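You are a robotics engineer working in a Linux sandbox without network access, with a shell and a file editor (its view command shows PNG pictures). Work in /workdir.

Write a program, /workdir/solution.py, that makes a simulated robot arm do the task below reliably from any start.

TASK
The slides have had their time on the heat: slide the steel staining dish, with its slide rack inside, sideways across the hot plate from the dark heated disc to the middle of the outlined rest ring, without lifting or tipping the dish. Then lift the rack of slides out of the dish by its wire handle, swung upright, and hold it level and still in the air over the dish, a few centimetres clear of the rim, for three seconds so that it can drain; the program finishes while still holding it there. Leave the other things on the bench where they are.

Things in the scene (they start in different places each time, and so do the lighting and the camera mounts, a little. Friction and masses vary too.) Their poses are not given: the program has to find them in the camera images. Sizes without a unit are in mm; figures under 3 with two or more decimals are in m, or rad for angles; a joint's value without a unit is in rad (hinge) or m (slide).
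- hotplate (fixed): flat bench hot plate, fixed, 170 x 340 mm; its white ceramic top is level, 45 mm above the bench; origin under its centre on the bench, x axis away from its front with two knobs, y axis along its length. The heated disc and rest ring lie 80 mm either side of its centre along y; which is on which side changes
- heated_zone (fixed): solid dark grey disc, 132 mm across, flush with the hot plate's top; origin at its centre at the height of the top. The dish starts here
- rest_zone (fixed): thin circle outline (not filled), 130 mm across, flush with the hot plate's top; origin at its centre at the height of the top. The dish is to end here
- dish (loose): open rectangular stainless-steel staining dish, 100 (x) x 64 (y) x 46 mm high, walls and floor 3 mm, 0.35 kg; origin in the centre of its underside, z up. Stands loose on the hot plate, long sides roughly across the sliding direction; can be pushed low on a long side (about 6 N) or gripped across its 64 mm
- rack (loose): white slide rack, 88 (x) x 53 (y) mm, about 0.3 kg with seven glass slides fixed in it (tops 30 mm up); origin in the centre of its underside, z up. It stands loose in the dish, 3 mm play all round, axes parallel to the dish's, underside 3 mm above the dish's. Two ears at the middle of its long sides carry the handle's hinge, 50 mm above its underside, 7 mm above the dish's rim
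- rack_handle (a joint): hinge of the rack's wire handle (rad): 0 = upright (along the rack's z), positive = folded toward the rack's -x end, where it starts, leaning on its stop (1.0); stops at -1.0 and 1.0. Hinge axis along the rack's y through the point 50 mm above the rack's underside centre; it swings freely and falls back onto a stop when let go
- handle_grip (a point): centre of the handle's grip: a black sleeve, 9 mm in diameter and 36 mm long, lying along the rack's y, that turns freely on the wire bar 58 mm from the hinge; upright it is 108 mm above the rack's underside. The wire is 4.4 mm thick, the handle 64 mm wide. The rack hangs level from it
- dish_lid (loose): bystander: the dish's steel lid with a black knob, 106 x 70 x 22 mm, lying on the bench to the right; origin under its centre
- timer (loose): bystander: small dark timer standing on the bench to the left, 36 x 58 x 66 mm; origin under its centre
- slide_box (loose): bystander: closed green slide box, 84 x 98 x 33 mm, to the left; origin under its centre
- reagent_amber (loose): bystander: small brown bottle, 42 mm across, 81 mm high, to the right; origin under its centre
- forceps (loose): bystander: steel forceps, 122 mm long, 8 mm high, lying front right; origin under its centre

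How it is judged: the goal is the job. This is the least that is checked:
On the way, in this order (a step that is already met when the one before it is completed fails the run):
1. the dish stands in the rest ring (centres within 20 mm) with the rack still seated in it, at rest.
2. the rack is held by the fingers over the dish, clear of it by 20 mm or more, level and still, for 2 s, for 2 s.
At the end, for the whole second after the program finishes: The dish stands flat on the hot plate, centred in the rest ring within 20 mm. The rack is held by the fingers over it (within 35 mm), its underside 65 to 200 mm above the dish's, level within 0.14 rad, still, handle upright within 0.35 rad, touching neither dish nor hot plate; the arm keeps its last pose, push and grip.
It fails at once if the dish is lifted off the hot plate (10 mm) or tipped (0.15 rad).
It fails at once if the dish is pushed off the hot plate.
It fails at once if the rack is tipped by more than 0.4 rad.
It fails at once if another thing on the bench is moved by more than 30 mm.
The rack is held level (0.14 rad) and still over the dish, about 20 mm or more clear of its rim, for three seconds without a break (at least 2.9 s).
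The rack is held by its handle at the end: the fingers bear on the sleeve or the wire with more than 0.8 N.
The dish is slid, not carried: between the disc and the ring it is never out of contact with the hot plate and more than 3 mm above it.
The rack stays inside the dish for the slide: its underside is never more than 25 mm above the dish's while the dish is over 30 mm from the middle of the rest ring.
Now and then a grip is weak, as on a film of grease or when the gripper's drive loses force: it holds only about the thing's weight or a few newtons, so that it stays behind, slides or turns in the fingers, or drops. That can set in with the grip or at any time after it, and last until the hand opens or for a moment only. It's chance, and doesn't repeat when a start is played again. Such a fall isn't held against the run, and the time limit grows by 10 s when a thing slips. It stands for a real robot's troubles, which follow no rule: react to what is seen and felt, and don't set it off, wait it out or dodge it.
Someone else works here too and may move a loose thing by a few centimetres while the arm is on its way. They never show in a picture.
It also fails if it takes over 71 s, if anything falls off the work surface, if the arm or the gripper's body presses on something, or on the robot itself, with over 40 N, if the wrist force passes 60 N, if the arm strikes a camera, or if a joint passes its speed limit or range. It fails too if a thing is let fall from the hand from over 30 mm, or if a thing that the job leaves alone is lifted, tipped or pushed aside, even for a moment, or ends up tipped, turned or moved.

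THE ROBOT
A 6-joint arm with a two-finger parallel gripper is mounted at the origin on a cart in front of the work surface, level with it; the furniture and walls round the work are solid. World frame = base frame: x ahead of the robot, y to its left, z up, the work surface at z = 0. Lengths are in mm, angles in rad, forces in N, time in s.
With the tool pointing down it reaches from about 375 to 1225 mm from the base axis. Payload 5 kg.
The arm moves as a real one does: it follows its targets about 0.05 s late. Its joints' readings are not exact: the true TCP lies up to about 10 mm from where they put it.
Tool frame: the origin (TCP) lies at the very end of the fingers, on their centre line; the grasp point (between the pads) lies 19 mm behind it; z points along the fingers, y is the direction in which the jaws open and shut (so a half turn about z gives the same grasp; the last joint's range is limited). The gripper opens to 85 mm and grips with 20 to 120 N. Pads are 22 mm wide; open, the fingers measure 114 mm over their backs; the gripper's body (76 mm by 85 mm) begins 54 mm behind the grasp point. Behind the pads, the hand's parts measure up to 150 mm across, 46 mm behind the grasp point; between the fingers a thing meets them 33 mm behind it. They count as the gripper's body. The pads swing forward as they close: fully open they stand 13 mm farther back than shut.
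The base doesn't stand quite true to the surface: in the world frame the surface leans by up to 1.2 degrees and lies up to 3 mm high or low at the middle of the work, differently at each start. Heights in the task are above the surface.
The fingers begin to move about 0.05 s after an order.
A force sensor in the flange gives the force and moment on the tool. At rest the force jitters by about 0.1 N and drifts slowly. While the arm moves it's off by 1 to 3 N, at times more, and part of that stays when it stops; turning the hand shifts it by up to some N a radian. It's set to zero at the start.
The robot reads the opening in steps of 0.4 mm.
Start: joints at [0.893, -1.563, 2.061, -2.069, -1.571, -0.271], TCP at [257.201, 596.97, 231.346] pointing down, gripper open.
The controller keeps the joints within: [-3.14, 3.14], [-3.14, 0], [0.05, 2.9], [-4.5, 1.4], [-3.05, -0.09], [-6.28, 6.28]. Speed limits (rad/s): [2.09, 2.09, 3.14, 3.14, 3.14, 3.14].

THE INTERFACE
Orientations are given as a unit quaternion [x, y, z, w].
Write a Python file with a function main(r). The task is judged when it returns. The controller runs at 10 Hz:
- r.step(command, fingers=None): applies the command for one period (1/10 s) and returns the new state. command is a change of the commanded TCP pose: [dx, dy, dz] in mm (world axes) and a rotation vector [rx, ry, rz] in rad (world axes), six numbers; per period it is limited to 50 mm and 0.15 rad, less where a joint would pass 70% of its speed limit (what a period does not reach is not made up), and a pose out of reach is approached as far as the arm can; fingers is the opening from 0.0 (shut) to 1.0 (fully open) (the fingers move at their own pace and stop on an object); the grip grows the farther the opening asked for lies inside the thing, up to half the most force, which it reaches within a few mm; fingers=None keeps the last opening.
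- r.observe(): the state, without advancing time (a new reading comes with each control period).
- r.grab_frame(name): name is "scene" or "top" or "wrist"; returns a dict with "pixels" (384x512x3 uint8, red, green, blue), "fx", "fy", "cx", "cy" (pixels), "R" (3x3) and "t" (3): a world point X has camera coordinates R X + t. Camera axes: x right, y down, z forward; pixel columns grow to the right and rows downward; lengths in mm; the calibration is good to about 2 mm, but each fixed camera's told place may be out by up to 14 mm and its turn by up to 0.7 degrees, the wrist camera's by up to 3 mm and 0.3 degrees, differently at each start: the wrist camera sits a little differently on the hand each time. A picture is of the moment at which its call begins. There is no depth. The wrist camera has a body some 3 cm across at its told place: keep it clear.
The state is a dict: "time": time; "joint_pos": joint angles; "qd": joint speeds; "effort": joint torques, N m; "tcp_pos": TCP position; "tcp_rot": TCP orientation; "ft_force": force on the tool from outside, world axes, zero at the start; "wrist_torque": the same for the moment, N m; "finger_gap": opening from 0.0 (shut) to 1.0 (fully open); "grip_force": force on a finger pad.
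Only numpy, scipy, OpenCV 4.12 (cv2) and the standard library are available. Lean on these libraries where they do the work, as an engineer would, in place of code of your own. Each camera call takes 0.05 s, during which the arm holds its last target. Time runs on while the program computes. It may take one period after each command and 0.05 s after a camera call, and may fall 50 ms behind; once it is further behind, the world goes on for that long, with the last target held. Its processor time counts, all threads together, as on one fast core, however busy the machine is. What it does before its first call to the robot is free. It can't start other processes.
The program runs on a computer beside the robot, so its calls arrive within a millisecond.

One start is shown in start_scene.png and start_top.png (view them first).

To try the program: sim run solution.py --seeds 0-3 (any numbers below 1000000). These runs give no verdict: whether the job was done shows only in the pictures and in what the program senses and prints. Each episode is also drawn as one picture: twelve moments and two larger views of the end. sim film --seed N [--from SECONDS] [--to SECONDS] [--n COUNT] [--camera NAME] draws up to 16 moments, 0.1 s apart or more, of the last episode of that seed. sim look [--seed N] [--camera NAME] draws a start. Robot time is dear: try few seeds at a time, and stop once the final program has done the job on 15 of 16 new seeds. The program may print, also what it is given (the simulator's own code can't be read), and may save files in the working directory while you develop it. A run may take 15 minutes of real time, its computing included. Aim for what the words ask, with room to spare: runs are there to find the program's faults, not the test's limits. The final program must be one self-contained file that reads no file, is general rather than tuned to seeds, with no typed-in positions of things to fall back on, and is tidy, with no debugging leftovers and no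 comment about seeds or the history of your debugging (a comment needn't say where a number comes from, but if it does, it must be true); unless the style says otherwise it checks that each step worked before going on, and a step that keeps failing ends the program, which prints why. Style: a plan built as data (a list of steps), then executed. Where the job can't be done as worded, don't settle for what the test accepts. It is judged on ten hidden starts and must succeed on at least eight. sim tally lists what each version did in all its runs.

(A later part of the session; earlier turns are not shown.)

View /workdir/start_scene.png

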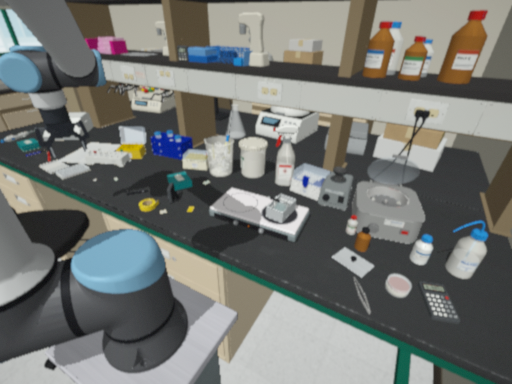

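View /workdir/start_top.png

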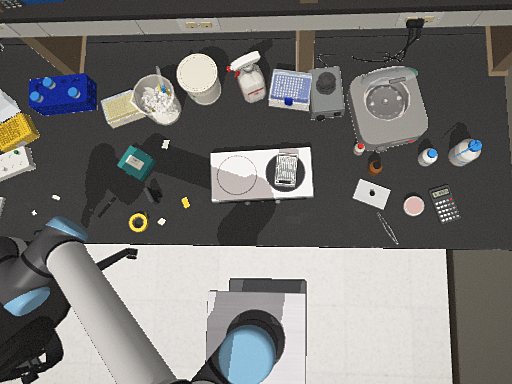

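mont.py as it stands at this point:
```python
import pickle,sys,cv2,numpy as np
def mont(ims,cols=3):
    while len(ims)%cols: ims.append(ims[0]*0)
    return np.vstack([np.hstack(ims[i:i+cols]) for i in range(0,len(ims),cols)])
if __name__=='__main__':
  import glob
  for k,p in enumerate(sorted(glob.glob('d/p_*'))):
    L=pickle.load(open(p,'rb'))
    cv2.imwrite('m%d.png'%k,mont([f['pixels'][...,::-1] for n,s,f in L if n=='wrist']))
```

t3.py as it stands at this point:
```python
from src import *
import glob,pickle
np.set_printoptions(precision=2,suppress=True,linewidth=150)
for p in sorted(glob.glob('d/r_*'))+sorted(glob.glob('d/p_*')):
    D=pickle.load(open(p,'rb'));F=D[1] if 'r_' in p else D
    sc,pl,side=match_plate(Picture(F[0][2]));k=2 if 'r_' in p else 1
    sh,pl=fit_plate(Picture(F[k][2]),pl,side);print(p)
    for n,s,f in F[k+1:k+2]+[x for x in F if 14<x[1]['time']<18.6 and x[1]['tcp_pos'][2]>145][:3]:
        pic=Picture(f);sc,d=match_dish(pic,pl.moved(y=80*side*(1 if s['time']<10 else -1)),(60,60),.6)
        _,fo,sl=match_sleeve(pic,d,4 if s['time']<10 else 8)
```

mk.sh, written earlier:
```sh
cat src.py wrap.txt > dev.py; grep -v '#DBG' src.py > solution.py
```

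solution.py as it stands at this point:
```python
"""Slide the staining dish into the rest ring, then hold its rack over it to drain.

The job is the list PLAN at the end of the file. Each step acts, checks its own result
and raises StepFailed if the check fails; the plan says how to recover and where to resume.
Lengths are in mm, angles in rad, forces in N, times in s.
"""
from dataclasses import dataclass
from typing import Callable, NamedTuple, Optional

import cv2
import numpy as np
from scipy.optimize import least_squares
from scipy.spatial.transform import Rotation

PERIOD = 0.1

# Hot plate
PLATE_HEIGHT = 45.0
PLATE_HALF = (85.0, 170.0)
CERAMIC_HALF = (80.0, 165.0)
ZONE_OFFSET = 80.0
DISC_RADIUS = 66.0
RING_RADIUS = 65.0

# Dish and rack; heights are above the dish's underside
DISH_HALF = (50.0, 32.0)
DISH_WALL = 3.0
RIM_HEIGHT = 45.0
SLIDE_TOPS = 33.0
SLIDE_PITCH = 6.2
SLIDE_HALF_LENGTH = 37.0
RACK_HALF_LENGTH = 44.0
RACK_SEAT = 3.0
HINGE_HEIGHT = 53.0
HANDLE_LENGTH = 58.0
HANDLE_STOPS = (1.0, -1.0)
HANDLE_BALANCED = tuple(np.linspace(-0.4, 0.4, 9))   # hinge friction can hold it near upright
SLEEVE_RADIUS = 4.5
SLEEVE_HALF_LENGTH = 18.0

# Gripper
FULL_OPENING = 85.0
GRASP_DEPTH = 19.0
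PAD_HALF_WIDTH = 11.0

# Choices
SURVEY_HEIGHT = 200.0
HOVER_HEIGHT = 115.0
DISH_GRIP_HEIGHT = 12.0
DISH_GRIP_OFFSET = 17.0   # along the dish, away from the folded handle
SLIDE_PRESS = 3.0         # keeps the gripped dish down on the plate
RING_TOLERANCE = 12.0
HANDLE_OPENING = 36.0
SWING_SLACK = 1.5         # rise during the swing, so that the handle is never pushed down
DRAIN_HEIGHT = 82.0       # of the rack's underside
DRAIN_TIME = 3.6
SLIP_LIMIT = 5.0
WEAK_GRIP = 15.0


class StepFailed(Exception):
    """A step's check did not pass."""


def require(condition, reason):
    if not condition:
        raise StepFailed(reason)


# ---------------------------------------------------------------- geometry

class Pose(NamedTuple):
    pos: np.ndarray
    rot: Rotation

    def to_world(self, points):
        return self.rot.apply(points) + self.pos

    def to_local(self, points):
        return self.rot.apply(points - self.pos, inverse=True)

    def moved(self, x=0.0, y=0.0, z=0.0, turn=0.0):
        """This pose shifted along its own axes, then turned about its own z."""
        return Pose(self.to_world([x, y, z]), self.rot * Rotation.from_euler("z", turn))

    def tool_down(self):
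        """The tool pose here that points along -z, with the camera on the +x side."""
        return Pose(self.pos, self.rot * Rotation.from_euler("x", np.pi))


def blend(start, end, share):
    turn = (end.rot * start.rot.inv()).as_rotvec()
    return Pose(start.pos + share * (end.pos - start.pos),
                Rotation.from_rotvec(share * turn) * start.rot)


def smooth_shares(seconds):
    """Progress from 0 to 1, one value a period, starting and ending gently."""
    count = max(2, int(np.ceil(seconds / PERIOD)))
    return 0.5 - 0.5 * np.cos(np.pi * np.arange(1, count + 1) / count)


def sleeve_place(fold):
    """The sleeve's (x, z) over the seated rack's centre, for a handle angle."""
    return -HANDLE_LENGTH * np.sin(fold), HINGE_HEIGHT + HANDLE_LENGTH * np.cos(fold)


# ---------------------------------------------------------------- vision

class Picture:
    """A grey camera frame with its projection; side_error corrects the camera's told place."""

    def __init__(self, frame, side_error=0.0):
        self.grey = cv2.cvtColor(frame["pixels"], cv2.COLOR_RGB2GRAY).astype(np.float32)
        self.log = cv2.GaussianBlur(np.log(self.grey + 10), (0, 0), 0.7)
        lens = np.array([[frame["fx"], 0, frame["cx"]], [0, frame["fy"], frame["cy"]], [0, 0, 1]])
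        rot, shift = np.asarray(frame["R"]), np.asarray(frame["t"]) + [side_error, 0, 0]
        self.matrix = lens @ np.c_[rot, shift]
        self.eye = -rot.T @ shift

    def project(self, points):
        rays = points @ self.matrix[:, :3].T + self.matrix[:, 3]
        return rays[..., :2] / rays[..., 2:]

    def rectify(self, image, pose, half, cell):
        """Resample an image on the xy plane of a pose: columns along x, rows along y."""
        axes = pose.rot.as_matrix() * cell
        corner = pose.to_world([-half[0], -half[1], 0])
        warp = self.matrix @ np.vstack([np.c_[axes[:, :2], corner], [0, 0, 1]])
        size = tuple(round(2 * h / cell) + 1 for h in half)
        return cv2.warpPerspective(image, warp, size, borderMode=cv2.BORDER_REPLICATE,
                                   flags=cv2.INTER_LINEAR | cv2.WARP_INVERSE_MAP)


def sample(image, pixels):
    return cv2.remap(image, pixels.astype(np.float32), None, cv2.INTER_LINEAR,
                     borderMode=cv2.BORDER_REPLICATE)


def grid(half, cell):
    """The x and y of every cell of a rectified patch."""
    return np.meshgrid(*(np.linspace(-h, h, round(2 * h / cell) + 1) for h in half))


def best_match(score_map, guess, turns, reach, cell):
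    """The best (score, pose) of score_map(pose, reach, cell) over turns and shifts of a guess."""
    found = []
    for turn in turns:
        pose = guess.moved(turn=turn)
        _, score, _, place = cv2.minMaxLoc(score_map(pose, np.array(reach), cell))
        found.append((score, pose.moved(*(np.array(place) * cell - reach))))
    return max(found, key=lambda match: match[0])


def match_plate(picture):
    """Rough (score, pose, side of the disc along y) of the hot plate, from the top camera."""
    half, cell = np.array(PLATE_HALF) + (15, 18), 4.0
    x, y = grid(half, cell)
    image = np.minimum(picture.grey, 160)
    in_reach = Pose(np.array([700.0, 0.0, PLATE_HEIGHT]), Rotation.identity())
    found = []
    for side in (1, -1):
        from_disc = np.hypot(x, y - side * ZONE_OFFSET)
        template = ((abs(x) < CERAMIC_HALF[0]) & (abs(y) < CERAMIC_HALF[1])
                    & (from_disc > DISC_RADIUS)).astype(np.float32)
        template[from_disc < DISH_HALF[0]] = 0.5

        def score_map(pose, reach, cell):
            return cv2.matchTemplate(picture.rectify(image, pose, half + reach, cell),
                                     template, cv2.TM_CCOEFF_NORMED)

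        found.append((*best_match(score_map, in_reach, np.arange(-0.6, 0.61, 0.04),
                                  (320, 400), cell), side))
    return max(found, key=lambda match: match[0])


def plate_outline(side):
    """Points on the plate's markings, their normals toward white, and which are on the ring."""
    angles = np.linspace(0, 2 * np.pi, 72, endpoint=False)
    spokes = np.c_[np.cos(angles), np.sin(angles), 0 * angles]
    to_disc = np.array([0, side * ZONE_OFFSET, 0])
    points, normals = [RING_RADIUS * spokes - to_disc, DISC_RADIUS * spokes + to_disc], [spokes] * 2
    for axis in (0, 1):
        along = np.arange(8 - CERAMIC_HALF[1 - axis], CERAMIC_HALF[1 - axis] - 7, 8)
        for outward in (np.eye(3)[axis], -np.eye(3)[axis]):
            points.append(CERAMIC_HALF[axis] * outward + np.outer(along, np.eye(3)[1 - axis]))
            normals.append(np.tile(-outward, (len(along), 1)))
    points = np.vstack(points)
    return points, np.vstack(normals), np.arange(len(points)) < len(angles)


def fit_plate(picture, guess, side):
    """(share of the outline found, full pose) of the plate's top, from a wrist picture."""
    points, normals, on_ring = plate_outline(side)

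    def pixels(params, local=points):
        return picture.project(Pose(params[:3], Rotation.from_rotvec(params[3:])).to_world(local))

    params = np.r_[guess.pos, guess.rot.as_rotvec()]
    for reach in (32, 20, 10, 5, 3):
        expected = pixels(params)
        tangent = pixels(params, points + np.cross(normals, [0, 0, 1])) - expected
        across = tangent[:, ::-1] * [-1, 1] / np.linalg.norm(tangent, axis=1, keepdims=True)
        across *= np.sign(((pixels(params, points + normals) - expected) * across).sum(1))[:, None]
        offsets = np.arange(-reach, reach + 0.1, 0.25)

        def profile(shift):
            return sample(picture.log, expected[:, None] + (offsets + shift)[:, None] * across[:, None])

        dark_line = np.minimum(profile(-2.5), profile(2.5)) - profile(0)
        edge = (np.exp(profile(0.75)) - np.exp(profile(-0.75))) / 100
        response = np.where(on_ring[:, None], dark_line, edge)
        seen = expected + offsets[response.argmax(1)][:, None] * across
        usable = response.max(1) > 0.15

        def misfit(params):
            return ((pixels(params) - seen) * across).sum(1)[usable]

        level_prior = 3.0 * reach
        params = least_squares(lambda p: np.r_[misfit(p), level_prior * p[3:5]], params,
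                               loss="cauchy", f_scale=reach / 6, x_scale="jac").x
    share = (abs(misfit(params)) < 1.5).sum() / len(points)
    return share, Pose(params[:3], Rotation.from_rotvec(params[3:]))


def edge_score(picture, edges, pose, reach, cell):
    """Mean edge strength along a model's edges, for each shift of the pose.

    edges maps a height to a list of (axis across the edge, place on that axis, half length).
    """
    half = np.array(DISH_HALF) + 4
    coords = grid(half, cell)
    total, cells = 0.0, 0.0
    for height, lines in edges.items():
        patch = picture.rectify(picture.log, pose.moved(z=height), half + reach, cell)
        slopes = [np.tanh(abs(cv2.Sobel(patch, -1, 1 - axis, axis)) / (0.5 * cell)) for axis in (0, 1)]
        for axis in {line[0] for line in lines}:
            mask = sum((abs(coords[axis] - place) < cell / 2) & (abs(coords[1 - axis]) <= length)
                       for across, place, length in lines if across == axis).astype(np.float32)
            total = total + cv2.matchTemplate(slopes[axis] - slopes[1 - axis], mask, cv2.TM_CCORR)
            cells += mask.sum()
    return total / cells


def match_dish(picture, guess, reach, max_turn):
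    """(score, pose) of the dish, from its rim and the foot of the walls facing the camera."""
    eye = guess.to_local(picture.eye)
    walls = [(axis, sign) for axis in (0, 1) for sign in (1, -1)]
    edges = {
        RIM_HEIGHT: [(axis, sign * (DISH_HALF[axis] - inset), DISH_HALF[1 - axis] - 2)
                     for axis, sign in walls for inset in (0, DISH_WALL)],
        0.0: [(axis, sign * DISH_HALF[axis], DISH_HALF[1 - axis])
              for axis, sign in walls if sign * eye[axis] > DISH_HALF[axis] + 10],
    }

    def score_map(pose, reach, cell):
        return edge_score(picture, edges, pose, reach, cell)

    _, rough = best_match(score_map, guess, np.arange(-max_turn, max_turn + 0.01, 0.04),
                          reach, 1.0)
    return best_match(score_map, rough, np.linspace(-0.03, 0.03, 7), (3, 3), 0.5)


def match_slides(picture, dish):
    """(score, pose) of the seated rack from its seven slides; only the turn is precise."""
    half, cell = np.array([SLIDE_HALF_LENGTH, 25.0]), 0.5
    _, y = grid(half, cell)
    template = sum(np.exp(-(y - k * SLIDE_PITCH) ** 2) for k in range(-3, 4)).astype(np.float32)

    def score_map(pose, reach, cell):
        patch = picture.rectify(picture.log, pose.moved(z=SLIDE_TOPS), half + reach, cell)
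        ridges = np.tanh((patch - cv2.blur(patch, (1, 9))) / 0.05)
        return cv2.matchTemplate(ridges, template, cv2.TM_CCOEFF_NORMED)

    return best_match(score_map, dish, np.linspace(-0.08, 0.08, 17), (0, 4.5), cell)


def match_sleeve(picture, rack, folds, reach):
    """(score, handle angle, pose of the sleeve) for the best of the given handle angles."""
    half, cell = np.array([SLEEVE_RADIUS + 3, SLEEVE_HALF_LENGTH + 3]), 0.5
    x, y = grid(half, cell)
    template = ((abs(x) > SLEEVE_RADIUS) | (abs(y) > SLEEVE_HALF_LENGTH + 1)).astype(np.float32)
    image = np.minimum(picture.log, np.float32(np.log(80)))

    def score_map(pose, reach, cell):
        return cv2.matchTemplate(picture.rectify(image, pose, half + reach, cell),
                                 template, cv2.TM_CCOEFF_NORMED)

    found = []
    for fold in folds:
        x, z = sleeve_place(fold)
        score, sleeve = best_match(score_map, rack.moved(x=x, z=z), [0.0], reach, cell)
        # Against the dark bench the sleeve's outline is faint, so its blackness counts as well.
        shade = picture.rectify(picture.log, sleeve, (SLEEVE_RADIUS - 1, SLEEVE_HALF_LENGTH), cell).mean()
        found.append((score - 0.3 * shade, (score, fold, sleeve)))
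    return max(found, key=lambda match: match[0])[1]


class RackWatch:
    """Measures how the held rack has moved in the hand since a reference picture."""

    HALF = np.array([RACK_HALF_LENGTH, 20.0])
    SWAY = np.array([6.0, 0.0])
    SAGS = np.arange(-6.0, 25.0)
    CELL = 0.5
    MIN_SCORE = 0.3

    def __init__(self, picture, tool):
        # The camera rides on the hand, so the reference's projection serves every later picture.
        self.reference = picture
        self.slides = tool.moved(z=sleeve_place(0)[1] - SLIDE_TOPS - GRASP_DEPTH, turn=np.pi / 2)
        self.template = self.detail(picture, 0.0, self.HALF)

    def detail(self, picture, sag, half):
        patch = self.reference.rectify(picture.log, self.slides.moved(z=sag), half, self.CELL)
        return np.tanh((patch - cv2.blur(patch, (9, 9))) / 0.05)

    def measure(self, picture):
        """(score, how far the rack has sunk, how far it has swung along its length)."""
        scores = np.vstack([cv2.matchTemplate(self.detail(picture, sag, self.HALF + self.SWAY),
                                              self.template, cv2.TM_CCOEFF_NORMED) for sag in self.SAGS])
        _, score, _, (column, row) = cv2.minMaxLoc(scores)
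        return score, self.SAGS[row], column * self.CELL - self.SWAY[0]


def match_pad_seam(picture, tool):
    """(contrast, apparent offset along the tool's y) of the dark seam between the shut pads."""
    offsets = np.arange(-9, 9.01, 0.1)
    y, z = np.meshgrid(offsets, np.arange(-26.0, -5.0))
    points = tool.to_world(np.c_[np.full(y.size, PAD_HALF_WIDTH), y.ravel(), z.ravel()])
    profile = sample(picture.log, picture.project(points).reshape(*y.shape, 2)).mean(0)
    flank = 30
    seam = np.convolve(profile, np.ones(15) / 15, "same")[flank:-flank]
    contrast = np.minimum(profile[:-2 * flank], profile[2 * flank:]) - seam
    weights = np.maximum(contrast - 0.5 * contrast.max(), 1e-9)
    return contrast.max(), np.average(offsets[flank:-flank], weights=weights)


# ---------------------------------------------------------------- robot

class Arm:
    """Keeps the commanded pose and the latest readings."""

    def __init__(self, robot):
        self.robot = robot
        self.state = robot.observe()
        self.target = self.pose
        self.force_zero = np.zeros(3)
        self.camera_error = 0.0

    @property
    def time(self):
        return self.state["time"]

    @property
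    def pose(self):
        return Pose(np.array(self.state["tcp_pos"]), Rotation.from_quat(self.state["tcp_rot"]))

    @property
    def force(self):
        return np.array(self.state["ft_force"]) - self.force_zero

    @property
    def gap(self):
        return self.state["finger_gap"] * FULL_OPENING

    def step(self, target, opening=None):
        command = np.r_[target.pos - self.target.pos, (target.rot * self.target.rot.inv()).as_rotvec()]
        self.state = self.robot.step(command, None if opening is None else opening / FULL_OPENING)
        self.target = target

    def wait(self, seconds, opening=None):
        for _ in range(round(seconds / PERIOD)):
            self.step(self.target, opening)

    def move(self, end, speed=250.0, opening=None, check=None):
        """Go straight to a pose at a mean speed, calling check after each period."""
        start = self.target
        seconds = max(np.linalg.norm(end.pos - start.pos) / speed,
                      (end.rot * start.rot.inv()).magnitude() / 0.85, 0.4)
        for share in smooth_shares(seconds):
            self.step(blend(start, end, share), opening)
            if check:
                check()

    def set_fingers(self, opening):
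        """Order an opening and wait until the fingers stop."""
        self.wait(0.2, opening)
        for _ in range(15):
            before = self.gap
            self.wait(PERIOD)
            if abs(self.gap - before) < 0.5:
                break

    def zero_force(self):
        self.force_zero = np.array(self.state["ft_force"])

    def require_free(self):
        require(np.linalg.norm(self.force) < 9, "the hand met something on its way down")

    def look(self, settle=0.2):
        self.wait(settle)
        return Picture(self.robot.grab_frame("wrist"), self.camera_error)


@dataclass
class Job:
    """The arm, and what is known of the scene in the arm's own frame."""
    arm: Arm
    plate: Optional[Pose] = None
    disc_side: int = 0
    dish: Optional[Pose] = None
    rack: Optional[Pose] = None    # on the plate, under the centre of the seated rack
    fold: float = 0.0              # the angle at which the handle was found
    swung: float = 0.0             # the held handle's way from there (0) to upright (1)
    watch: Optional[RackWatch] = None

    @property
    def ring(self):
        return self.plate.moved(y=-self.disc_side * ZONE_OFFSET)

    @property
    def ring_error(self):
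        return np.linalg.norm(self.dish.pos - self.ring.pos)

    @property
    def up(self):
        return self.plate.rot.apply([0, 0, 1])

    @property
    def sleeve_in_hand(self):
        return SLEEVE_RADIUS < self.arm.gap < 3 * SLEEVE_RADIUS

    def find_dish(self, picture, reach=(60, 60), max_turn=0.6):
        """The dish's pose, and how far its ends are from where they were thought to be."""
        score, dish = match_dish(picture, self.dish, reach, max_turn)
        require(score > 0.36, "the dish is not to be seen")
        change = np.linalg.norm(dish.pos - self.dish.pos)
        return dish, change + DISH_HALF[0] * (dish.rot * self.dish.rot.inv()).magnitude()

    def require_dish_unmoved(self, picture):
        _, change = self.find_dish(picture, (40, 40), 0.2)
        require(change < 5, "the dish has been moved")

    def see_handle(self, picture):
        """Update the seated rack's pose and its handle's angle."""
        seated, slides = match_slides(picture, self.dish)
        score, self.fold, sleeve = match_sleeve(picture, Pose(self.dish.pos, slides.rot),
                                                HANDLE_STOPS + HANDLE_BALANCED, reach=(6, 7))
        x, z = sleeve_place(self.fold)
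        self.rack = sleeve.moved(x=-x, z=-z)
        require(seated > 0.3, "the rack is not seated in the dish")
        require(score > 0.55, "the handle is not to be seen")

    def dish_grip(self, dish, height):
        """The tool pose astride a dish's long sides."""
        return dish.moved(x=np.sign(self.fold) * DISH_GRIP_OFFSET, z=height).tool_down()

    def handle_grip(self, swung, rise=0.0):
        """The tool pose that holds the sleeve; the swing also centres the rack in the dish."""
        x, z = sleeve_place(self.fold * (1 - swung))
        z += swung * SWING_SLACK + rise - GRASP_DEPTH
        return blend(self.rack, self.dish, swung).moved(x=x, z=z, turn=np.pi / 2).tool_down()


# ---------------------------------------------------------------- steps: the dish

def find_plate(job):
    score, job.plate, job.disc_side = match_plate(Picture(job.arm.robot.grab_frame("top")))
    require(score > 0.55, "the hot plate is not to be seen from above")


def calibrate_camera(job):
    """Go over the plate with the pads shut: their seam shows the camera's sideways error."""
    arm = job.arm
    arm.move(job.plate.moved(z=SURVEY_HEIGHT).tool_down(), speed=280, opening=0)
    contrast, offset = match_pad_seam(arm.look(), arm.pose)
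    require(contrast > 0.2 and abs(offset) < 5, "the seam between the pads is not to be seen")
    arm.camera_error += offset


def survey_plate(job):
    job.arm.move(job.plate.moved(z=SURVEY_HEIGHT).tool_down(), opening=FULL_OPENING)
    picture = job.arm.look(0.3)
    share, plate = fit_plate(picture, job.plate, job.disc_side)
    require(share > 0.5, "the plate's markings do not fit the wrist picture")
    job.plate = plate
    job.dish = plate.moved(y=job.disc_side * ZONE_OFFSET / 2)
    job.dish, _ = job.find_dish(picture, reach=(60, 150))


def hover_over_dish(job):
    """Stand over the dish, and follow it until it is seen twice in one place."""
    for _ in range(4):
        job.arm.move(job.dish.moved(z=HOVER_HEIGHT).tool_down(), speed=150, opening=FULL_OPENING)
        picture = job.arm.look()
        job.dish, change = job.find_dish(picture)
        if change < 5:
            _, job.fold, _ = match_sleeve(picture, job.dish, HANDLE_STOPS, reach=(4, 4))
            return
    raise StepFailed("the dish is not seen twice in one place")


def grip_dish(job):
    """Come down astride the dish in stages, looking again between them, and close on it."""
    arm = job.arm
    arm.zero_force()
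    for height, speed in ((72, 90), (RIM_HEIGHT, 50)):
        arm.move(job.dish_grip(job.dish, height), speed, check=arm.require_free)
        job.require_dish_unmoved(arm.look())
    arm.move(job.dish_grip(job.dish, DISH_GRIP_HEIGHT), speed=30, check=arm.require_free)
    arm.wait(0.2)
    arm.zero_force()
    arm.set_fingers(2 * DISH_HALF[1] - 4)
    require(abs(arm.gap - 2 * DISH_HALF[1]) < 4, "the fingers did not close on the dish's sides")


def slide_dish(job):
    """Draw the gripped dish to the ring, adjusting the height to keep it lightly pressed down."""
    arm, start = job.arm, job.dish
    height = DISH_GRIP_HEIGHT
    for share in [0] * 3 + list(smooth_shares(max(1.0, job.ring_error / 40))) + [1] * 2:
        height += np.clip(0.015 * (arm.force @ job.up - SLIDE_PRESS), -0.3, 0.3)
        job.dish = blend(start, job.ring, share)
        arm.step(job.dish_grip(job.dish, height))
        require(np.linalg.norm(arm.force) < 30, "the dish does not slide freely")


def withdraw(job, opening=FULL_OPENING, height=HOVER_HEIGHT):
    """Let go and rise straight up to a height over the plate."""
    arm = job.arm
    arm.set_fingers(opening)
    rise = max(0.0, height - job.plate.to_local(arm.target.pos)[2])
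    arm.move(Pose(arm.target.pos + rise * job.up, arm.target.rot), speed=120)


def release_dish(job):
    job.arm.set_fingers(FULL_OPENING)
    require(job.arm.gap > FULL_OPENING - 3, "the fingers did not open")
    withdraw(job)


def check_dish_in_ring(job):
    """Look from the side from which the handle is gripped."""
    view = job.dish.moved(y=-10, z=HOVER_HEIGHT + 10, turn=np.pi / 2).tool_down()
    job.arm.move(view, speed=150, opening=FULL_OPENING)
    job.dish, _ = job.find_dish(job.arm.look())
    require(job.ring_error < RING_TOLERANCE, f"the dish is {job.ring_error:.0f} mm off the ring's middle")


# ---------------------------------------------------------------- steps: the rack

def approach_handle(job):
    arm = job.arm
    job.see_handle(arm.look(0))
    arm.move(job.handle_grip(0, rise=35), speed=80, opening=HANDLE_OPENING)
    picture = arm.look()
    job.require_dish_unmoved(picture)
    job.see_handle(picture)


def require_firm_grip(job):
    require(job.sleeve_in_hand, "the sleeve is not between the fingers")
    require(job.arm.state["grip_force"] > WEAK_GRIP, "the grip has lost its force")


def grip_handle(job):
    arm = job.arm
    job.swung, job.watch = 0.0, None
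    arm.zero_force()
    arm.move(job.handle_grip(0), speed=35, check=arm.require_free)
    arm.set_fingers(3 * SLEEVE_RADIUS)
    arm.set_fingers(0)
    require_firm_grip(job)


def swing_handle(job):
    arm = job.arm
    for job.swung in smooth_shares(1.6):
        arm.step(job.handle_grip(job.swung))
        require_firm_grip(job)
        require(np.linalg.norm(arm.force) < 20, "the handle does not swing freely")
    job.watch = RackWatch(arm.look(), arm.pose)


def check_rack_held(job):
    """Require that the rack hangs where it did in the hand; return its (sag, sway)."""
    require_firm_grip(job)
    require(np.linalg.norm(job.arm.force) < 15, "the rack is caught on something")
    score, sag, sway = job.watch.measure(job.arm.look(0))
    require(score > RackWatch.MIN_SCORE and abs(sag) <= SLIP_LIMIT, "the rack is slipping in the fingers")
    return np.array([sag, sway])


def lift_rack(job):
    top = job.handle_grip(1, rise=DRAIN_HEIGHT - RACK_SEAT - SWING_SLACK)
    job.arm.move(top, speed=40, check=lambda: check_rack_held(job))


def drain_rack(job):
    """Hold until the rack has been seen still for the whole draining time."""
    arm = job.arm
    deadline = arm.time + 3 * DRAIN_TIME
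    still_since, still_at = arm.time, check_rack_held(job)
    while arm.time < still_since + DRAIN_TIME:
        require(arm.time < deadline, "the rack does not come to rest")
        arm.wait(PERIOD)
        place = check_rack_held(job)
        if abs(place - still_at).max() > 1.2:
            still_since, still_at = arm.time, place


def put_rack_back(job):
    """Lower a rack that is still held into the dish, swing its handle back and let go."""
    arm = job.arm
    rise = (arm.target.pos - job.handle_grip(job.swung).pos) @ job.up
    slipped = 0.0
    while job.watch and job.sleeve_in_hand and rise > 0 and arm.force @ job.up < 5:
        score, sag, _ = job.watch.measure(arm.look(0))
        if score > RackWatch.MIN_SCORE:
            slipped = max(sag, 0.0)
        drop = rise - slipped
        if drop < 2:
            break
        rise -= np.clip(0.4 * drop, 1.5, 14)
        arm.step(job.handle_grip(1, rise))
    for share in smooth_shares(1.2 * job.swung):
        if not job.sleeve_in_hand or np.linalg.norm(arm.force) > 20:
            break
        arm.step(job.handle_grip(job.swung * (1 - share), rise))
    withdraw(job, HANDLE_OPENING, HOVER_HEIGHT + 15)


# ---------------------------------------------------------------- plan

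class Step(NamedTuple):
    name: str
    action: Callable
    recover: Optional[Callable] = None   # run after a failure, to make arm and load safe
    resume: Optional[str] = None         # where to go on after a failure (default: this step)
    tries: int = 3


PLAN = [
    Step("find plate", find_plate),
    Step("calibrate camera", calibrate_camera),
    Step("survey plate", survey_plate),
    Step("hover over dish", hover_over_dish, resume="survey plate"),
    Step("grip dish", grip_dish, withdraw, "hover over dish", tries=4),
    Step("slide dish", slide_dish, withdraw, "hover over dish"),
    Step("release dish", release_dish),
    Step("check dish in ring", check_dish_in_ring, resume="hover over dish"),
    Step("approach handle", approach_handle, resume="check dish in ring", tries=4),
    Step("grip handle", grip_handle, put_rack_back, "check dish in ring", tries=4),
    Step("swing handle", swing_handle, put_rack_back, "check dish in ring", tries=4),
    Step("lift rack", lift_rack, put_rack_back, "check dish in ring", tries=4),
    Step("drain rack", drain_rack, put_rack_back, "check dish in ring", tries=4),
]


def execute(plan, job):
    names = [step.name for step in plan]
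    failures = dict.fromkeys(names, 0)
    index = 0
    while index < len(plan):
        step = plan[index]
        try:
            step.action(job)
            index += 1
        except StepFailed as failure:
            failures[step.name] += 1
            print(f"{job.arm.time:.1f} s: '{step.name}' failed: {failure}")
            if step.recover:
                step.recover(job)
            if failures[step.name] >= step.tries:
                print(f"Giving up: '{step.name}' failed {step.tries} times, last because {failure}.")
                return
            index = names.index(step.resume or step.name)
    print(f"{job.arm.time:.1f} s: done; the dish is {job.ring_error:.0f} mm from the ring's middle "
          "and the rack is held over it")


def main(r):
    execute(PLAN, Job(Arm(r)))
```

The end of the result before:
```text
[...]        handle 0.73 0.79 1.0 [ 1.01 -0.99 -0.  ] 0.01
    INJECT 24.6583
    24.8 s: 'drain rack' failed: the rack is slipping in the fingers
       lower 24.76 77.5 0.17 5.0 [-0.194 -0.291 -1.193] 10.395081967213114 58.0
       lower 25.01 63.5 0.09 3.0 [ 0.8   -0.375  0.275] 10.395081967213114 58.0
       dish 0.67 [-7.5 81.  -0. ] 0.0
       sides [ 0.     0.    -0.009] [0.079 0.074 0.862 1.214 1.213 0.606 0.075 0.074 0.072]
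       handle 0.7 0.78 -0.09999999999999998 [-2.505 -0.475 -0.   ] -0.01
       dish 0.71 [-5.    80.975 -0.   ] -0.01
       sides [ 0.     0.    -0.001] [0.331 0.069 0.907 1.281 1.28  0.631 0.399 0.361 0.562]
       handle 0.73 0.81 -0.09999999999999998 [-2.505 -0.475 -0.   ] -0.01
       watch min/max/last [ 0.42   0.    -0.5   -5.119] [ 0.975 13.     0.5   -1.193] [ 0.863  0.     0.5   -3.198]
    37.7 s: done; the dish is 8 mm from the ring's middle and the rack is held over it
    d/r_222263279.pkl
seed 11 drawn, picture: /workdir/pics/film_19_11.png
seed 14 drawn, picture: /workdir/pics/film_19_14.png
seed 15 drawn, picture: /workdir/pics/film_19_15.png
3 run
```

```bash
cd /workdir; python3 - <<'E'
import pickle,cv2,numpy as np
from mont import mont
S,F=pickle.load(open('d/r_222184762.pkl','rb'))
ims=[f['pixels'] for n,s,f in F if 16<s['time']<18.2][-2:]
S,F=pickle.load(open('d/r_222263279.pkl','rb'))
ims+=[f['pixels'] for n,s,f in F if 24.55<s['time']<25.2][:4]
cv2.imwrite('z.png',mont([cv2.resize(i[100:320,180:460,::-1],None,fx=2,fy=2,interpolation=cv2.INTER_CUBIC) for i in ims]))
print(ims[1][230,290:330].mean(1).round())
E
```

View /workdir/z.png

```text
[137. 135. 140. 142. 190. 226. 222. 154.  90.  87.  90.  91.  87.  84.
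  88.  84.  87.  83.  86.  80.  82.  82.  77.  78.  79. 128. 148. 145.
 146. 149. 147. 147. 145. 144. 147. 144. 143. 142. 142. 144.]
```

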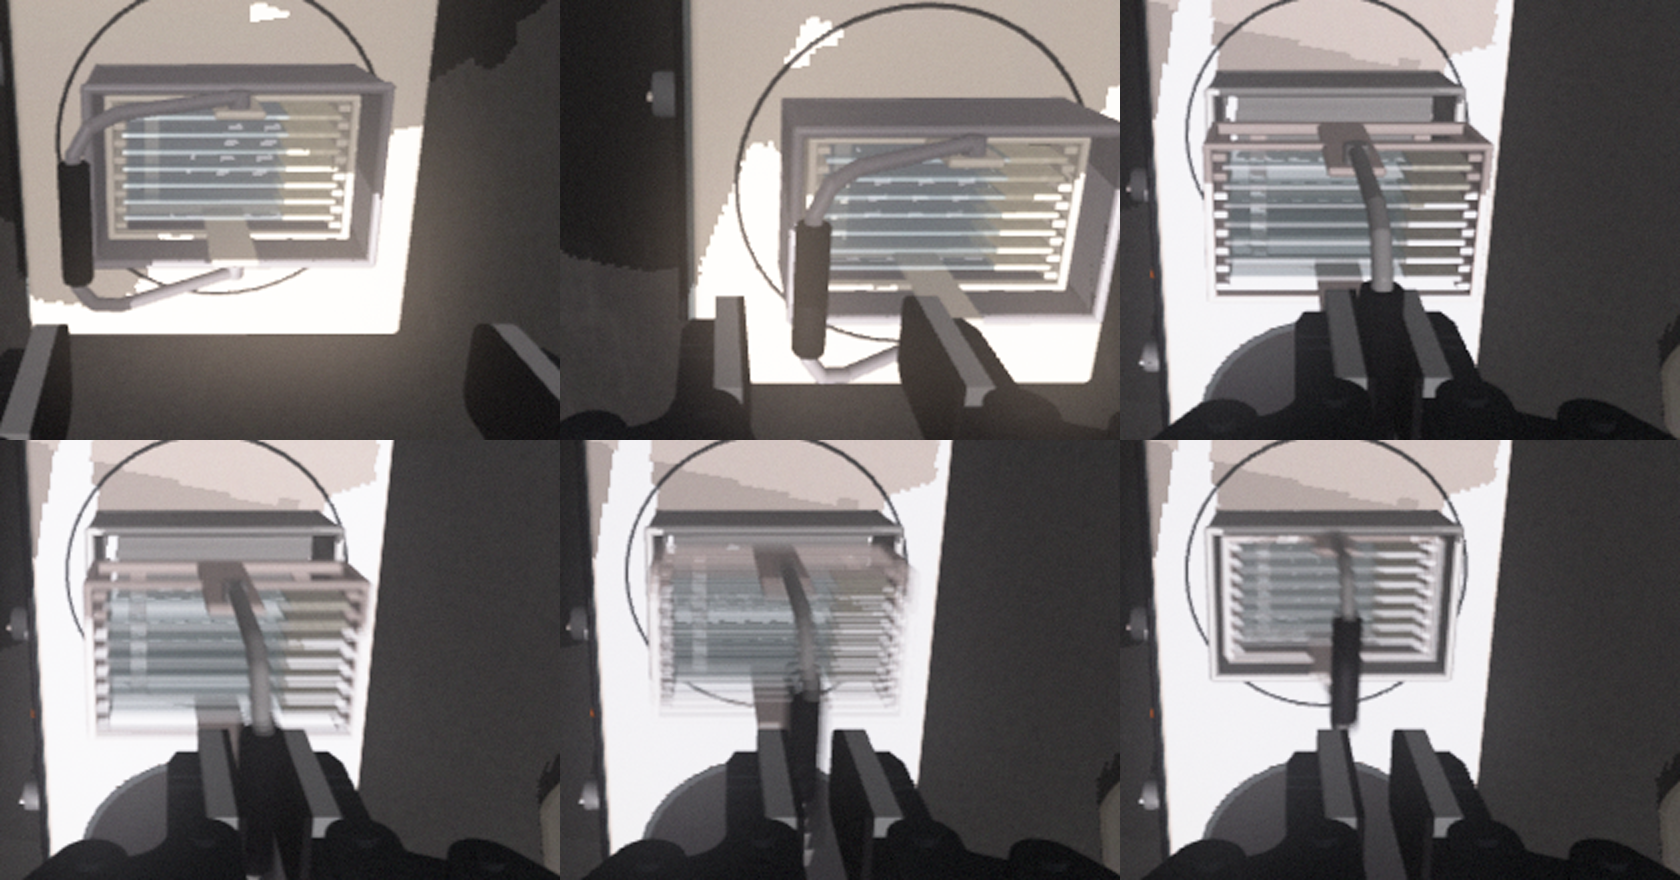

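```bash
cd /workdir; cat > ed.py <<'E'
s=open('src.py').read()
a=s.index("    image = np.minimum(picture.log, np.float32");b=s.index("    found = []\n    for fold in")
s=s[:a]+'''
    def inside(image, pose):
        return picture.rectify(image, pose, (SLEEVE_RADIUS - 1, SLEEVE_HALF_LENGTH), cell)

    def score_map(pose, reach, cell):
        # Everything clearly lighter than the sleeve counts alike; glare can grey the sleeve itself.
        lighter = np.float32(np.log(np.percentile(inside(picture.grey, pose), 20) + 65))
        patch = np.minimum(picture.rectify(picture.log, pose, half + reach, cell), lighter)
        return cv2.matchTemplate(patch, template, cv2.TM_CCOEFF_NORMED)

'''+s[b:]
a=s.index("        shade = picture.rectify");b=s.index("    print('   sides'")
s=s[:a]+"        found.append((score - 0.3 * inside(picture.log, sleeve).mean(), (score, fold, sleeve)))\n"+s[b:]
a=s.index("    print('   sides'");b=s.index("    return max(found, key=lambda match: match[0])[1]")
s=s[:a]+"    B=max(found,key=lambda m:m[0]); print('   sleeve %.2f fold %.1f margin %.2f'%(B[1][0],B[1][1],B[0]-max(f[0] for f in found if abs(f[1][1]-B[1][1])>.35))) #DBG\n"+s[b:]
open('src.py','w').write(s)
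E
python3 ed.py; sh mk.sh; cat > t3.py <<'E'
from src import *
import glob,pickle
np.set_printoptions(precision=2,suppress=True,linewidth=150)
for p in sorted(glob.glob('d/r_*')):
    D=pickle.load(open(p,'rb'));F=D[1]
    sc,pl,side=match_plate(Picture(F[0][2]));k=2
    sh,pl=fit_plate(Picture(F[k][2]),pl,side);print(p);last=0
    for n,s,f in F[k+1:k+2]+[x for x in F if 14<x[1]['time'] and x[1]['tcp_pos'][2]>145 and x[1]['finger_gap']>.3][:6]:
        if s['time']<last+.4: continue
        last=s['time']
        pic=Picture(f);sc,d=match_dish(pic,pl.moved(y=80*side*(1 if s['time']<10 else -1)),(60,60),.6)
        _,fo,sl=match_sleeve(pic,d,*((HANDLE_STOPS,(4,4)) if s['time']<10 else (HANDLE_STOPS+HANDLE_BALANCED,(6,7))))
E
python3 t3.py | tr '\n' ' ' | sed 's/d\/r/\nd/g; s/ *sleeve/ |/g; s/fold//g; s/margin/m/g'
```

```text

d_221467961.pkl | 0.51  1.0 m 0.99 | 0.84  1.0 m 0.45 | 0.86  1.0 m 0.51 
d_221477930.pkl | 0.79  1.0 m 1.09 | 0.85  1.0 m 0.47 | 0.85  1.0 m 0.48 
d_221721533.pkl | 0.41  1.0 m 0.77 | 0.79  1.0 m 0.50 | 0.84  1.0 m 0.46 
d_221724274.pkl | 0.70  1.0 m 1.08 | 0.83  1.0 m 0.55 | 0.84  1.0 m 0.51 
d_221729068.pkl | 0.33  1.0 m 0.74 | 0.89  1.0 m 0.66 | 0.87  1.0 m 0.61 
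d_221740626.pkl | 0.44  1.0 m 0.76 | 0.83  1.0 m 0.58 | 0.86  1.0 m 0.53 
d_221772747.pkl | 0.52  1.0 m 0.95 | 0.81  1.0 m 0.49 | 0.84  1.0 m 0.54 
d_221792200.pkl | 0.48  1.0 m 0.71 | 0.83  1.0 m 0.47 | 0.84  1.0 m 0.40 
d_221926045.pkl | 0.60  1.0 m 0.65 | 0.83  1.0 m 0.42 | 0.82  1.0 m 0.49 | 0.84  0.0 m 0.79 | 0.85  0.0 m 0.69 
d_221988148.pkl | 0.43  1.0 m 0.81 | 0.83  1.0 m 0.57 | 0.85  1.0 m 0.55 | 0.83  1.0 m 0.56 | 0.84  1.0 m 0.53 
d_222076182.pkl | 0.32  1.0 m 0.72 | 0.89  1.0 m 0.57 | 0.87  1.0 m 0.40 | 0.89  1.0 m 0.59 | 0.86  1.0 m 0.40 
d_222184762.pkl | 0.32  1.0 m 0.68 | 0.86  1.0 m 0.66 | 0.84  1.0 m 0.46 | 0.85  1.0 m 0.64 | 0.84  1.0 m 0.44 
d_222238068.pkl | 0.63  1.0 m 0.80 | 0.83  1.0 m 0.43 | 0.82  1.0 m 0.48 | 0.84  0.0 m 0.79 | 0.84  0.0 m 0.54 
d_222263279.pkl | 0.53  1.0 m 0.83 | 0.80  1.0 m 0.38 | 0.85  1.0 m 0.38 | 0.85  0.0 m 0.76 | 0.85  0.0 m 0.83
```

```bash
cd /workdir; sed -i 's/require(score > 0.55, "the handle/require(score > 0.6, "the handle/' src.py; sh mk.sh
cat dev.py - > inj4.py <<'E'
_n=[0,0]
def _h(job):
    hover_over_dish(job);_n[0]+=1
    if _n[0]==1: job.dish=job.dish.moved(x=-22,y=24,turn=.15)
def _s(job):
    swing_handle(job);_n[1]+=1
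    if _n[1]==1: job.fold=-job.fold; raise StepFailed('test: fold to the far stop')
PLAN[3]=PLAN[3]._replace(action=_h);PLAN[10]=PLAN[10]._replace(action=_s)
E
sim run inj4.py --seeds 14; cat solution.py | sed -n 1,330p; awk 'length>110' solution.py
```

```text
seed 14: ran (40.75 s, 1.25 s of it while the program computed)
  peaks (forces smoothed over 0.04 s; joint_speed as a share of its limit): {'wrist_N': 10.38, 'joint_speed': 0.42}
  printed:
       plate 0.82 [540.672  15.183  45.   ] 1
       seam 0.8105082352956141 0.889513792645794
       fit 0.94 [547.268   3.493  51.832] [-0.005 -0.021 -0.124]
       dish 0.66 [-4.156 86.203 -0.   ] -0.06
       dish 0.67 [-4.126 86.702 -0.   ] -0.06
       sleeve 0.32 fold 1.0 margin 0.67
       dish 0.68 [-3.881 86.458 -0.   ] -0.06
    5.7 s: 'grip dish' failed: the dish has been moved
       dish 0.69 [-4.35  86.997 -0.   ] -0.06
       dish 0.65 [-3.85  86.972  0.   ] -0.05
       sleeve 0.34 fold 1.0 margin 0.68
       dish 0.71 [-3.875 86.473  0.   ] -0.05
       dish 0.7 [-3.88  86.473  0.   ] -0.06
       height 12.614872895371638
       dish 0.68 [  2. -81.  -0.] 0.0
       sleeve 0.86 fold 1.0 margin 0.66
       handle 0.78 0.86 1.0 [-0.51  -0.995 -0.   ] -0.01
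       dish 0.65 [  2. -81.  -0.] 0.0
       sleeve 0.86 fold 1.0 margin 0.43
       handle 0.77 0.86 1.0 [-0. -1.  0.] 0.0
    24.9 s: 'swing handle' failed: test: fold to the far stop
       dish 0.68 [  1.5 -81.   -0. ] 0.0
       sleeve 0.65 fold -1.0 margin 0.23
       handle 0.78 0.65 -1.0 [ 2.  -0.5  0. ] 0.0
       dish 0.65 [  2. -81.  -0.] 0.0
       sleeve 0.83 fold -1.0 margin 0.29
       handle 0.75 0.83 -1.0 [ 1.5 -0.5  0. ] 0.0
       watch min/max/last [ 0.819  0.     0.    -3.608] [ 0.963  0.     0.5   -2.031] [ 0.847  0.     0.5   -2.436]
    39.3 s: done; the dish is 2 mm from the ring's middle and the rack is held over it
    d/r_222371625.pkl
seed 14 drawn, picture: /workdir/pics/film_20_14.png
1 run
"""Slide the staining dish into the rest ring, then hold its rack over it to drain.

The job is the list PLAN at the end of the file. Each step acts, checks its own result
and raises StepFailed if the check fails; the plan says how to recover and where to resume.
Lengths are in mm, angles in rad, forces in N, times in s.
"""
from dataclasses import dataclass
from typing import Callable, NamedTuple, Optional

import cv2
import numpy as np
from scipy.optimize import least_squares
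from scipy.spatial.transform import Rotation

PERIOD = 0.1

# Hot plate
PLATE_HEIGHT = 45.0
PLATE_HALF = (85.0, 170.0)
CERAMIC_HALF = (80.0, 165.0)
ZONE_OFFSET = 80.0
DISC_RADIUS = 66.0
RING_RADIUS = 65.0

# Dish and rack; heights are above the dish's underside
DISH_HALF = (50.0, 32.0)
DISH_WALL = 3.0
RIM_HEIGHT = 45.0
SLIDE_TOPS = 33.0
SLIDE_PITCH = 6.2
SLIDE_HALF_LENGTH = 37.0
RACK_HALF_LENGTH = 44.0
RACK_SEAT = 3.0
HINGE_HEIGHT = 53.0
HANDLE_LENGTH = 58.0
HANDLE_STOPS = (1.0, -1.0)
HANDLE_BALANCED = tuple(np.linspace(-0.4, 0.4, 9))   # hinge friction can hold it near upright
SLEEVE_RADIUS = 4.5
SLEEVE_HALF_LENGTH = 18.0

# Gripper
FULL_OPENING = 85.0
GRASP_DEPTH = 19.0
PAD_HALF_WIDTH = 11.0

# Choices
SURVEY_HEIGHT = 200.0
HOVER_HEIGHT = 115.0
DISH_GRIP_HEIGHT = 12.0
DISH_GRIP_OFFSET = 17.0   # along the dish, away from the folded handle
SLIDE_PRESS = 3.0         # keeps the gripped dish down on the plate
RING_TOLERANCE = 12.0
HANDLE_OPENING = 36.0
SWING_SLACK = 1.5         # rise during the swing, so that the handle is never pushed down
DRAIN_HEIGHT = 82.0       # of the rack's underside
DRAIN_TIME = 3.6
SLIP_LIMIT = 5.0
WEAK_GRIP = 15.0


class StepFailed(Exception):
    """A step's check did not pass."""


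def require(condition, reason):
    if not condition:
        raise StepFailed(reason)


# ---------------------------------------------------------------- geometry

class Pose(NamedTuple):
    pos: np.ndarray
    rot: Rotation

    def to_world(self, points):
        return self.rot.apply(points) + self.pos

    def to_local(self, points):
        return self.rot.apply(points - self.pos, inverse=True)

    def moved(self, x=0.0, y=0.0, z=0.0, turn=0.0):
        """This pose shifted along its own axes, then turned about its own z."""
        return Pose(self.to_world([x, y, z]), self.rot * Rotation.from_euler("z", turn))

    def tool_down(self):
        """The tool pose here that points along -z, with the camera on the +x side."""
        return Pose(self.pos, self.rot * Rotation.from_euler("x", np.pi))


def blend(start, end, share):
    turn = (end.rot * start.rot.inv()).as_rotvec()
    return Pose(start.pos + share * (end.pos - start.pos),
                Rotation.from_rotvec(share * turn) * start.rot)


def smooth_shares(seconds):
    """Progress from 0 to 1, one value a period, starting and ending gently."""
    count = max(2, int(np.ceil(seconds / PERIOD)))
    return 0.5 - 0.5 * np.cos(np.pi * np.arange(1, count + 1) / count)


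def sleeve_place(fold):
    """The sleeve's (x, z) over the seated rack's centre, for a handle angle."""
    return -HANDLE_LENGTH * np.sin(fold), HINGE_HEIGHT + HANDLE_LENGTH * np.cos(fold)


# ---------------------------------------------------------------- vision

class Picture:
    """A grey camera frame with its projection; side_error corrects the camera's told place."""

    def __init__(self, frame, side_error=0.0):
        self.grey = cv2.cvtColor(frame["pixels"], cv2.COLOR_RGB2GRAY).astype(np.float32)
        self.log = cv2.GaussianBlur(np.log(self.grey + 10), (0, 0), 0.7)
        lens = np.array([[frame["fx"], 0, frame["cx"]], [0, frame["fy"], frame["cy"]], [0, 0, 1]])
        rot, shift = np.asarray(frame["R"]), np.asarray(frame["t"]) + [side_error, 0, 0]
        self.matrix = lens @ np.c_[rot, shift]
        self.eye = -rot.T @ shift

    def project(self, points):
        rays = points @ self.matrix[:, :3].T + self.matrix[:, 3]
        return rays[..., :2] / rays[..., 2:]

    def rectify(self, image, pose, half, cell):
        """Resample an image on the xy plane of a pose: columns along x, rows along y."""
        axes = pose.rot.as_matrix() * cell
        corner = pose.to_world([-half[0], -half[1], 0])
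        warp = self.matrix @ np.vstack([np.c_[axes[:, :2], corner], [0, 0, 1]])
        size = tuple(round(2 * h / cell) + 1 for h in half)
        return cv2.warpPerspective(image, warp, size, borderMode=cv2.BORDER_REPLICATE,
                                   flags=cv2.INTER_LINEAR | cv2.WARP_INVERSE_MAP)


def sample(image, pixels):
    return cv2.remap(image, pixels.astype(np.float32), None, cv2.INTER_LINEAR,
                     borderMode=cv2.BORDER_REPLICATE)


def grid(half, cell):
    """The x and y of every cell of a rectified patch."""
    return np.meshgrid(*(np.linspace(-h, h, round(2 * h / cell) + 1) for h in half))


def best_match(score_map, guess, turns, reach, cell):
    """The best (score, pose) of score_map(pose, reach, cell) over turns and shifts of a guess."""
    found = []
    for turn in turns:
        pose = guess.moved(turn=turn)
        _, score, _, place = cv2.minMaxLoc(score_map(pose, np.array(reach), cell))
        found.append((score, pose.moved(*(np.array(place) * cell - reach))))
    return max(found, key=lambda match: match[0])


def match_plate(picture):
    """Rough (score, pose, side of the disc along y) of the hot plate, from the top camera."""
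    half, cell = np.array(PLATE_HALF) + (15, 18), 4.0
    x, y = grid(half, cell)
    image = np.minimum(picture.grey, 160)
    in_reach = Pose(np.array([700.0, 0.0, PLATE_HEIGHT]), Rotation.identity())
    found = []
    for side in (1, -1):
        from_disc = np.hypot(x, y - side * ZONE_OFFSET)
        template = ((abs(x) < CERAMIC_HALF[0]) & (abs(y) < CERAMIC_HALF[1])
                    & (from_disc > DISC_RADIUS)).astype(np.float32)
        template[from_disc < DISH_HALF[0]] = 0.5

        def score_map(pose, reach, cell):
            return cv2.matchTemplate(picture.rectify(image, pose, half + reach, cell),
                                     template, cv2.TM_CCOEFF_NORMED)

        found.append((*best_match(score_map, in_reach, np.arange(-0.6, 0.61, 0.04),
                                  (320, 400), cell), side))
    return max(found, key=lambda match: match[0])


def plate_outline(side):
    """Points on the plate's markings, their normals toward white, and which are on the ring."""
    angles = np.linspace(0, 2 * np.pi, 72, endpoint=False)
    spokes = np.c_[np.cos(angles), np.sin(angles), 0 * angles]
    to_disc = np.array([0, side * ZONE_OFFSET, 0])
    points, normals = [RING_RADIUS * spokes - to_disc, DISC_RADIUS * spokes + to_disc], [spokes] * 2
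    for axis in (0, 1):
        along = np.arange(8 - CERAMIC_HALF[1 - axis], CERAMIC_HALF[1 - axis] - 7, 8)
        for outward in (np.eye(3)[axis], -np.eye(3)[axis]):
            points.append(CERAMIC_HALF[axis] * outward + np.outer(along, np.eye(3)[1 - axis]))
            normals.append(np.tile(-outward, (len(along), 1)))
    points = np.vstack(points)
    return points, np.vstack(normals), np.arange(len(points)) < len(angles)


def fit_plate(picture, guess, side):
    """(share of the outline found, full pose) of the plate's top, from a wrist picture."""
    points, normals, on_ring = plate_outline(side)

    def pixels(params, local=points):
        return picture.project(Pose(params[:3], Rotation.from_rotvec(params[3:])).to_world(local))

    params = np.r_[guess.pos, guess.rot.as_rotvec()]
    for reach in (32, 20, 10, 5, 3):
        expected = pixels(params)
        tangent = pixels(params, points + np.cross(normals, [0, 0, 1])) - expected
        across = tangent[:, ::-1] * [-1, 1] / np.linalg.norm(tangent, axis=1, keepdims=True)
        across *= np.sign(((pixels(params, points + normals) - expected) * across).sum(1))[:, None]
        offsets = np.arange(-reach, reach + 0.1, 0.25)

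        def profile(shift):
            return sample(picture.log, expected[:, None] + (offsets + shift)[:, None] * across[:, None])

        dark_line = np.minimum(profile(-2.5), profile(2.5)) - profile(0)
        edge = (np.exp(profile(0.75)) - np.exp(profile(-0.75))) / 100
        response = np.where(on_ring[:, None], dark_line, edge)
        seen = expected + offsets[response.argmax(1)][:, None] * across
        usable = response.max(1) > 0.15

        def misfit(params):
            return ((pixels(params) - seen) * across).sum(1)[usable]

        level_prior = 3.0 * reach
        params = least_squares(lambda p: np.r_[misfit(p), level_prior * p[3:5]], params,
                               loss="cauchy", f_scale=reach / 6, x_scale="jac").x
    share = (abs(misfit(params)) < 1.5).sum() / len(points)
    return share, Pose(params[:3], Rotation.from_rotvec(params[3:]))


def edge_score(picture, edges, pose, reach, cell):
    """Mean edge strength along a model's edges, for each shift of the pose.

    edges maps a height to a list of (axis across the edge, place on that axis, half length).
    """
    half = np.array(DISH_HALF) + 4
    coords = grid(half, cell)
    total, cells = 0.0, 0.0
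    for height, lines in edges.items():
        patch = picture.rectify(picture.log, pose.moved(z=height), half + reach, cell)
        slopes = [np.tanh(abs(cv2.Sobel(patch, -1, 1 - axis, axis)) / (0.5 * cell)) for axis in (0, 1)]
        for axis in {line[0] for line in lines}:
            mask = sum((abs(coords[axis] - place) < cell / 2) & (abs(coords[1 - axis]) <= length)
                       for across, place, length in lines if across == axis).astype(np.float32)
            total = total + cv2.matchTemplate(slopes[axis] - slopes[1 - axis], mask, cv2.TM_CCORR)
            cells += mask.sum()
    return total / cells


def match_dish(picture, guess, reach, max_turn):
    """(score, pose) of the dish, from its rim and the foot of the walls facing the camera."""
    eye = guess.to_local(picture.eye)
    walls = [(axis, sign) for axis in (0, 1) for sign in (1, -1)]
    edges = {
        RIM_HEIGHT: [(axis, sign * (DISH_HALF[axis] - inset), DISH_HALF[1 - axis] - 2)
                     for axis, sign in walls for inset in (0, DISH_WALL)],
        0.0: [(axis, sign * DISH_HALF[axis], DISH_HALF[1 - axis])
              for axis, sign in walls if sign * eye[axis] > DISH_HALF[axis] + 10],
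    }

    def score_map(pose, reach, cell):
        return edge_score(picture, edges, pose, reach, cell)

    _, rough = best_match(score_map, guess, np.arange(-max_turn, max_turn + 0.01, 0.04),
                          reach, 1.0)
    return best_match(score_map, rough, np.linspace(-0.03, 0.03, 7), (3, 3), 0.5)


def match_slides(picture, dish):
    """(score, pose) of the seated rack from its seven slides; only the turn is precise."""
    half, cell = np.array([SLIDE_HALF_LENGTH, 25.0]), 0.5
    _, y = grid(half, cell)
    template = sum(np.exp(-(y - k * SLIDE_PITCH) ** 2) for k in range(-3, 4)).astype(np.float32)

    def score_map(pose, reach, cell):
        patch = picture.rectify(picture.log, pose.moved(z=SLIDE_TOPS), half + reach, cell)
        ridges = np.tanh((patch - cv2.blur(patch, (1, 9))) / 0.05)
        return cv2.matchTemplate(ridges, template, cv2.TM_CCOEFF_NORMED)

    return best_match(score_map, dish, np.linspace(-0.08, 0.08, 17), (0, 4.5), cell)


def match_sleeve(picture, rack, folds, reach):
    """(score, handle angle, pose of the sleeve) for the best of the given handle angles."""
    half, cell = np.array([SLEEVE_RADIUS + 3, SLEEVE_HALF_LENGTH + 3]), 0.5
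    x, y = grid(half, cell)
    template = ((abs(x) > SLEEVE_RADIUS) | (abs(y) > SLEEVE_HALF_LENGTH + 1)).astype(np.float32)

    def inside(image, pose):
        return picture.rectify(image, pose, (SLEEVE_RADIUS - 1, SLEEVE_HALF_LENGTH), cell)

    def score_map(pose, reach, cell):
        # Everything clearly lighter than the sleeve counts alike; glare can grey the sleeve itself.
        lighter = np.float32(np.log(np.percentile(inside(picture.grey, pose), 20) + 65))
        patch = np.minimum(picture.rectify(picture.log, pose, half + reach, cell), lighter)
        return cv2.matchTemplate(patch, template, cv2.TM_CCOEFF_NORMED)

    found = []
    for fold in folds:
        x, z = sleeve_place(fold)
        score, sleeve = best_match(score_map, rack.moved(x=x, z=z), [0.0], reach, cell)
        # Against the dark bench the sleeve's outline is faint, so its blackness counts as well.
        found.append((score - 0.3 * inside(picture.log, sleeve).mean(), (score, fold, sleeve)))
    return max(found, key=lambda match: match[0])[1]


class RackWatch:
    """Measures how the held rack has moved in the hand since a reference picture."""

    HALF = np.array([RACK_HALF_LENGTH, 20.0])
    SWAY = np.array([6.0, 0.0])
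    SAGS = np.arange(-6.0, 25.0)
    CELL = 0.5
    MIN_SCORE = 0.3

    def __init__(self, picture, tool):
        # The camera rides on the hand, so the reference's projection serves every later picture.
        self.reference = picture
        self.slides = tool.moved(z=sleeve_place(0)[1] - SLIDE_TOPS - GRASP_DEPTH, turn=np.pi / 2)
        self.template = self.detail(picture, 0.0, self.HALF)

    def detail(self, picture, sag, half):
        patch = self.reference.rectify(picture.log, self.slides.moved(z=sag), half, self.CELL)
        return np.tanh((patch - cv2.blur(patch, (9, 9))) / 0.05)

    def measure(self, picture):
        """(score, how far the rack has sunk, how far it has swung along its length)."""
        scores = np.vstack([cv2.matchTemplate(self.detail(picture, sag, self.HALF + self.SWAY),
                                              self.template, cv2.TM_CCOEFF_NORMED) for sag in self.SAGS])
        _, score, _, (column, row) = cv2.minMaxLoc(scores)
        return score, self.SAGS[row], column * self.CELL - self.SWAY[0]


def match_pad_seam(picture, tool):
    """(contrast, apparent offset along the tool's y) of the dark seam between the shut pads."""
```

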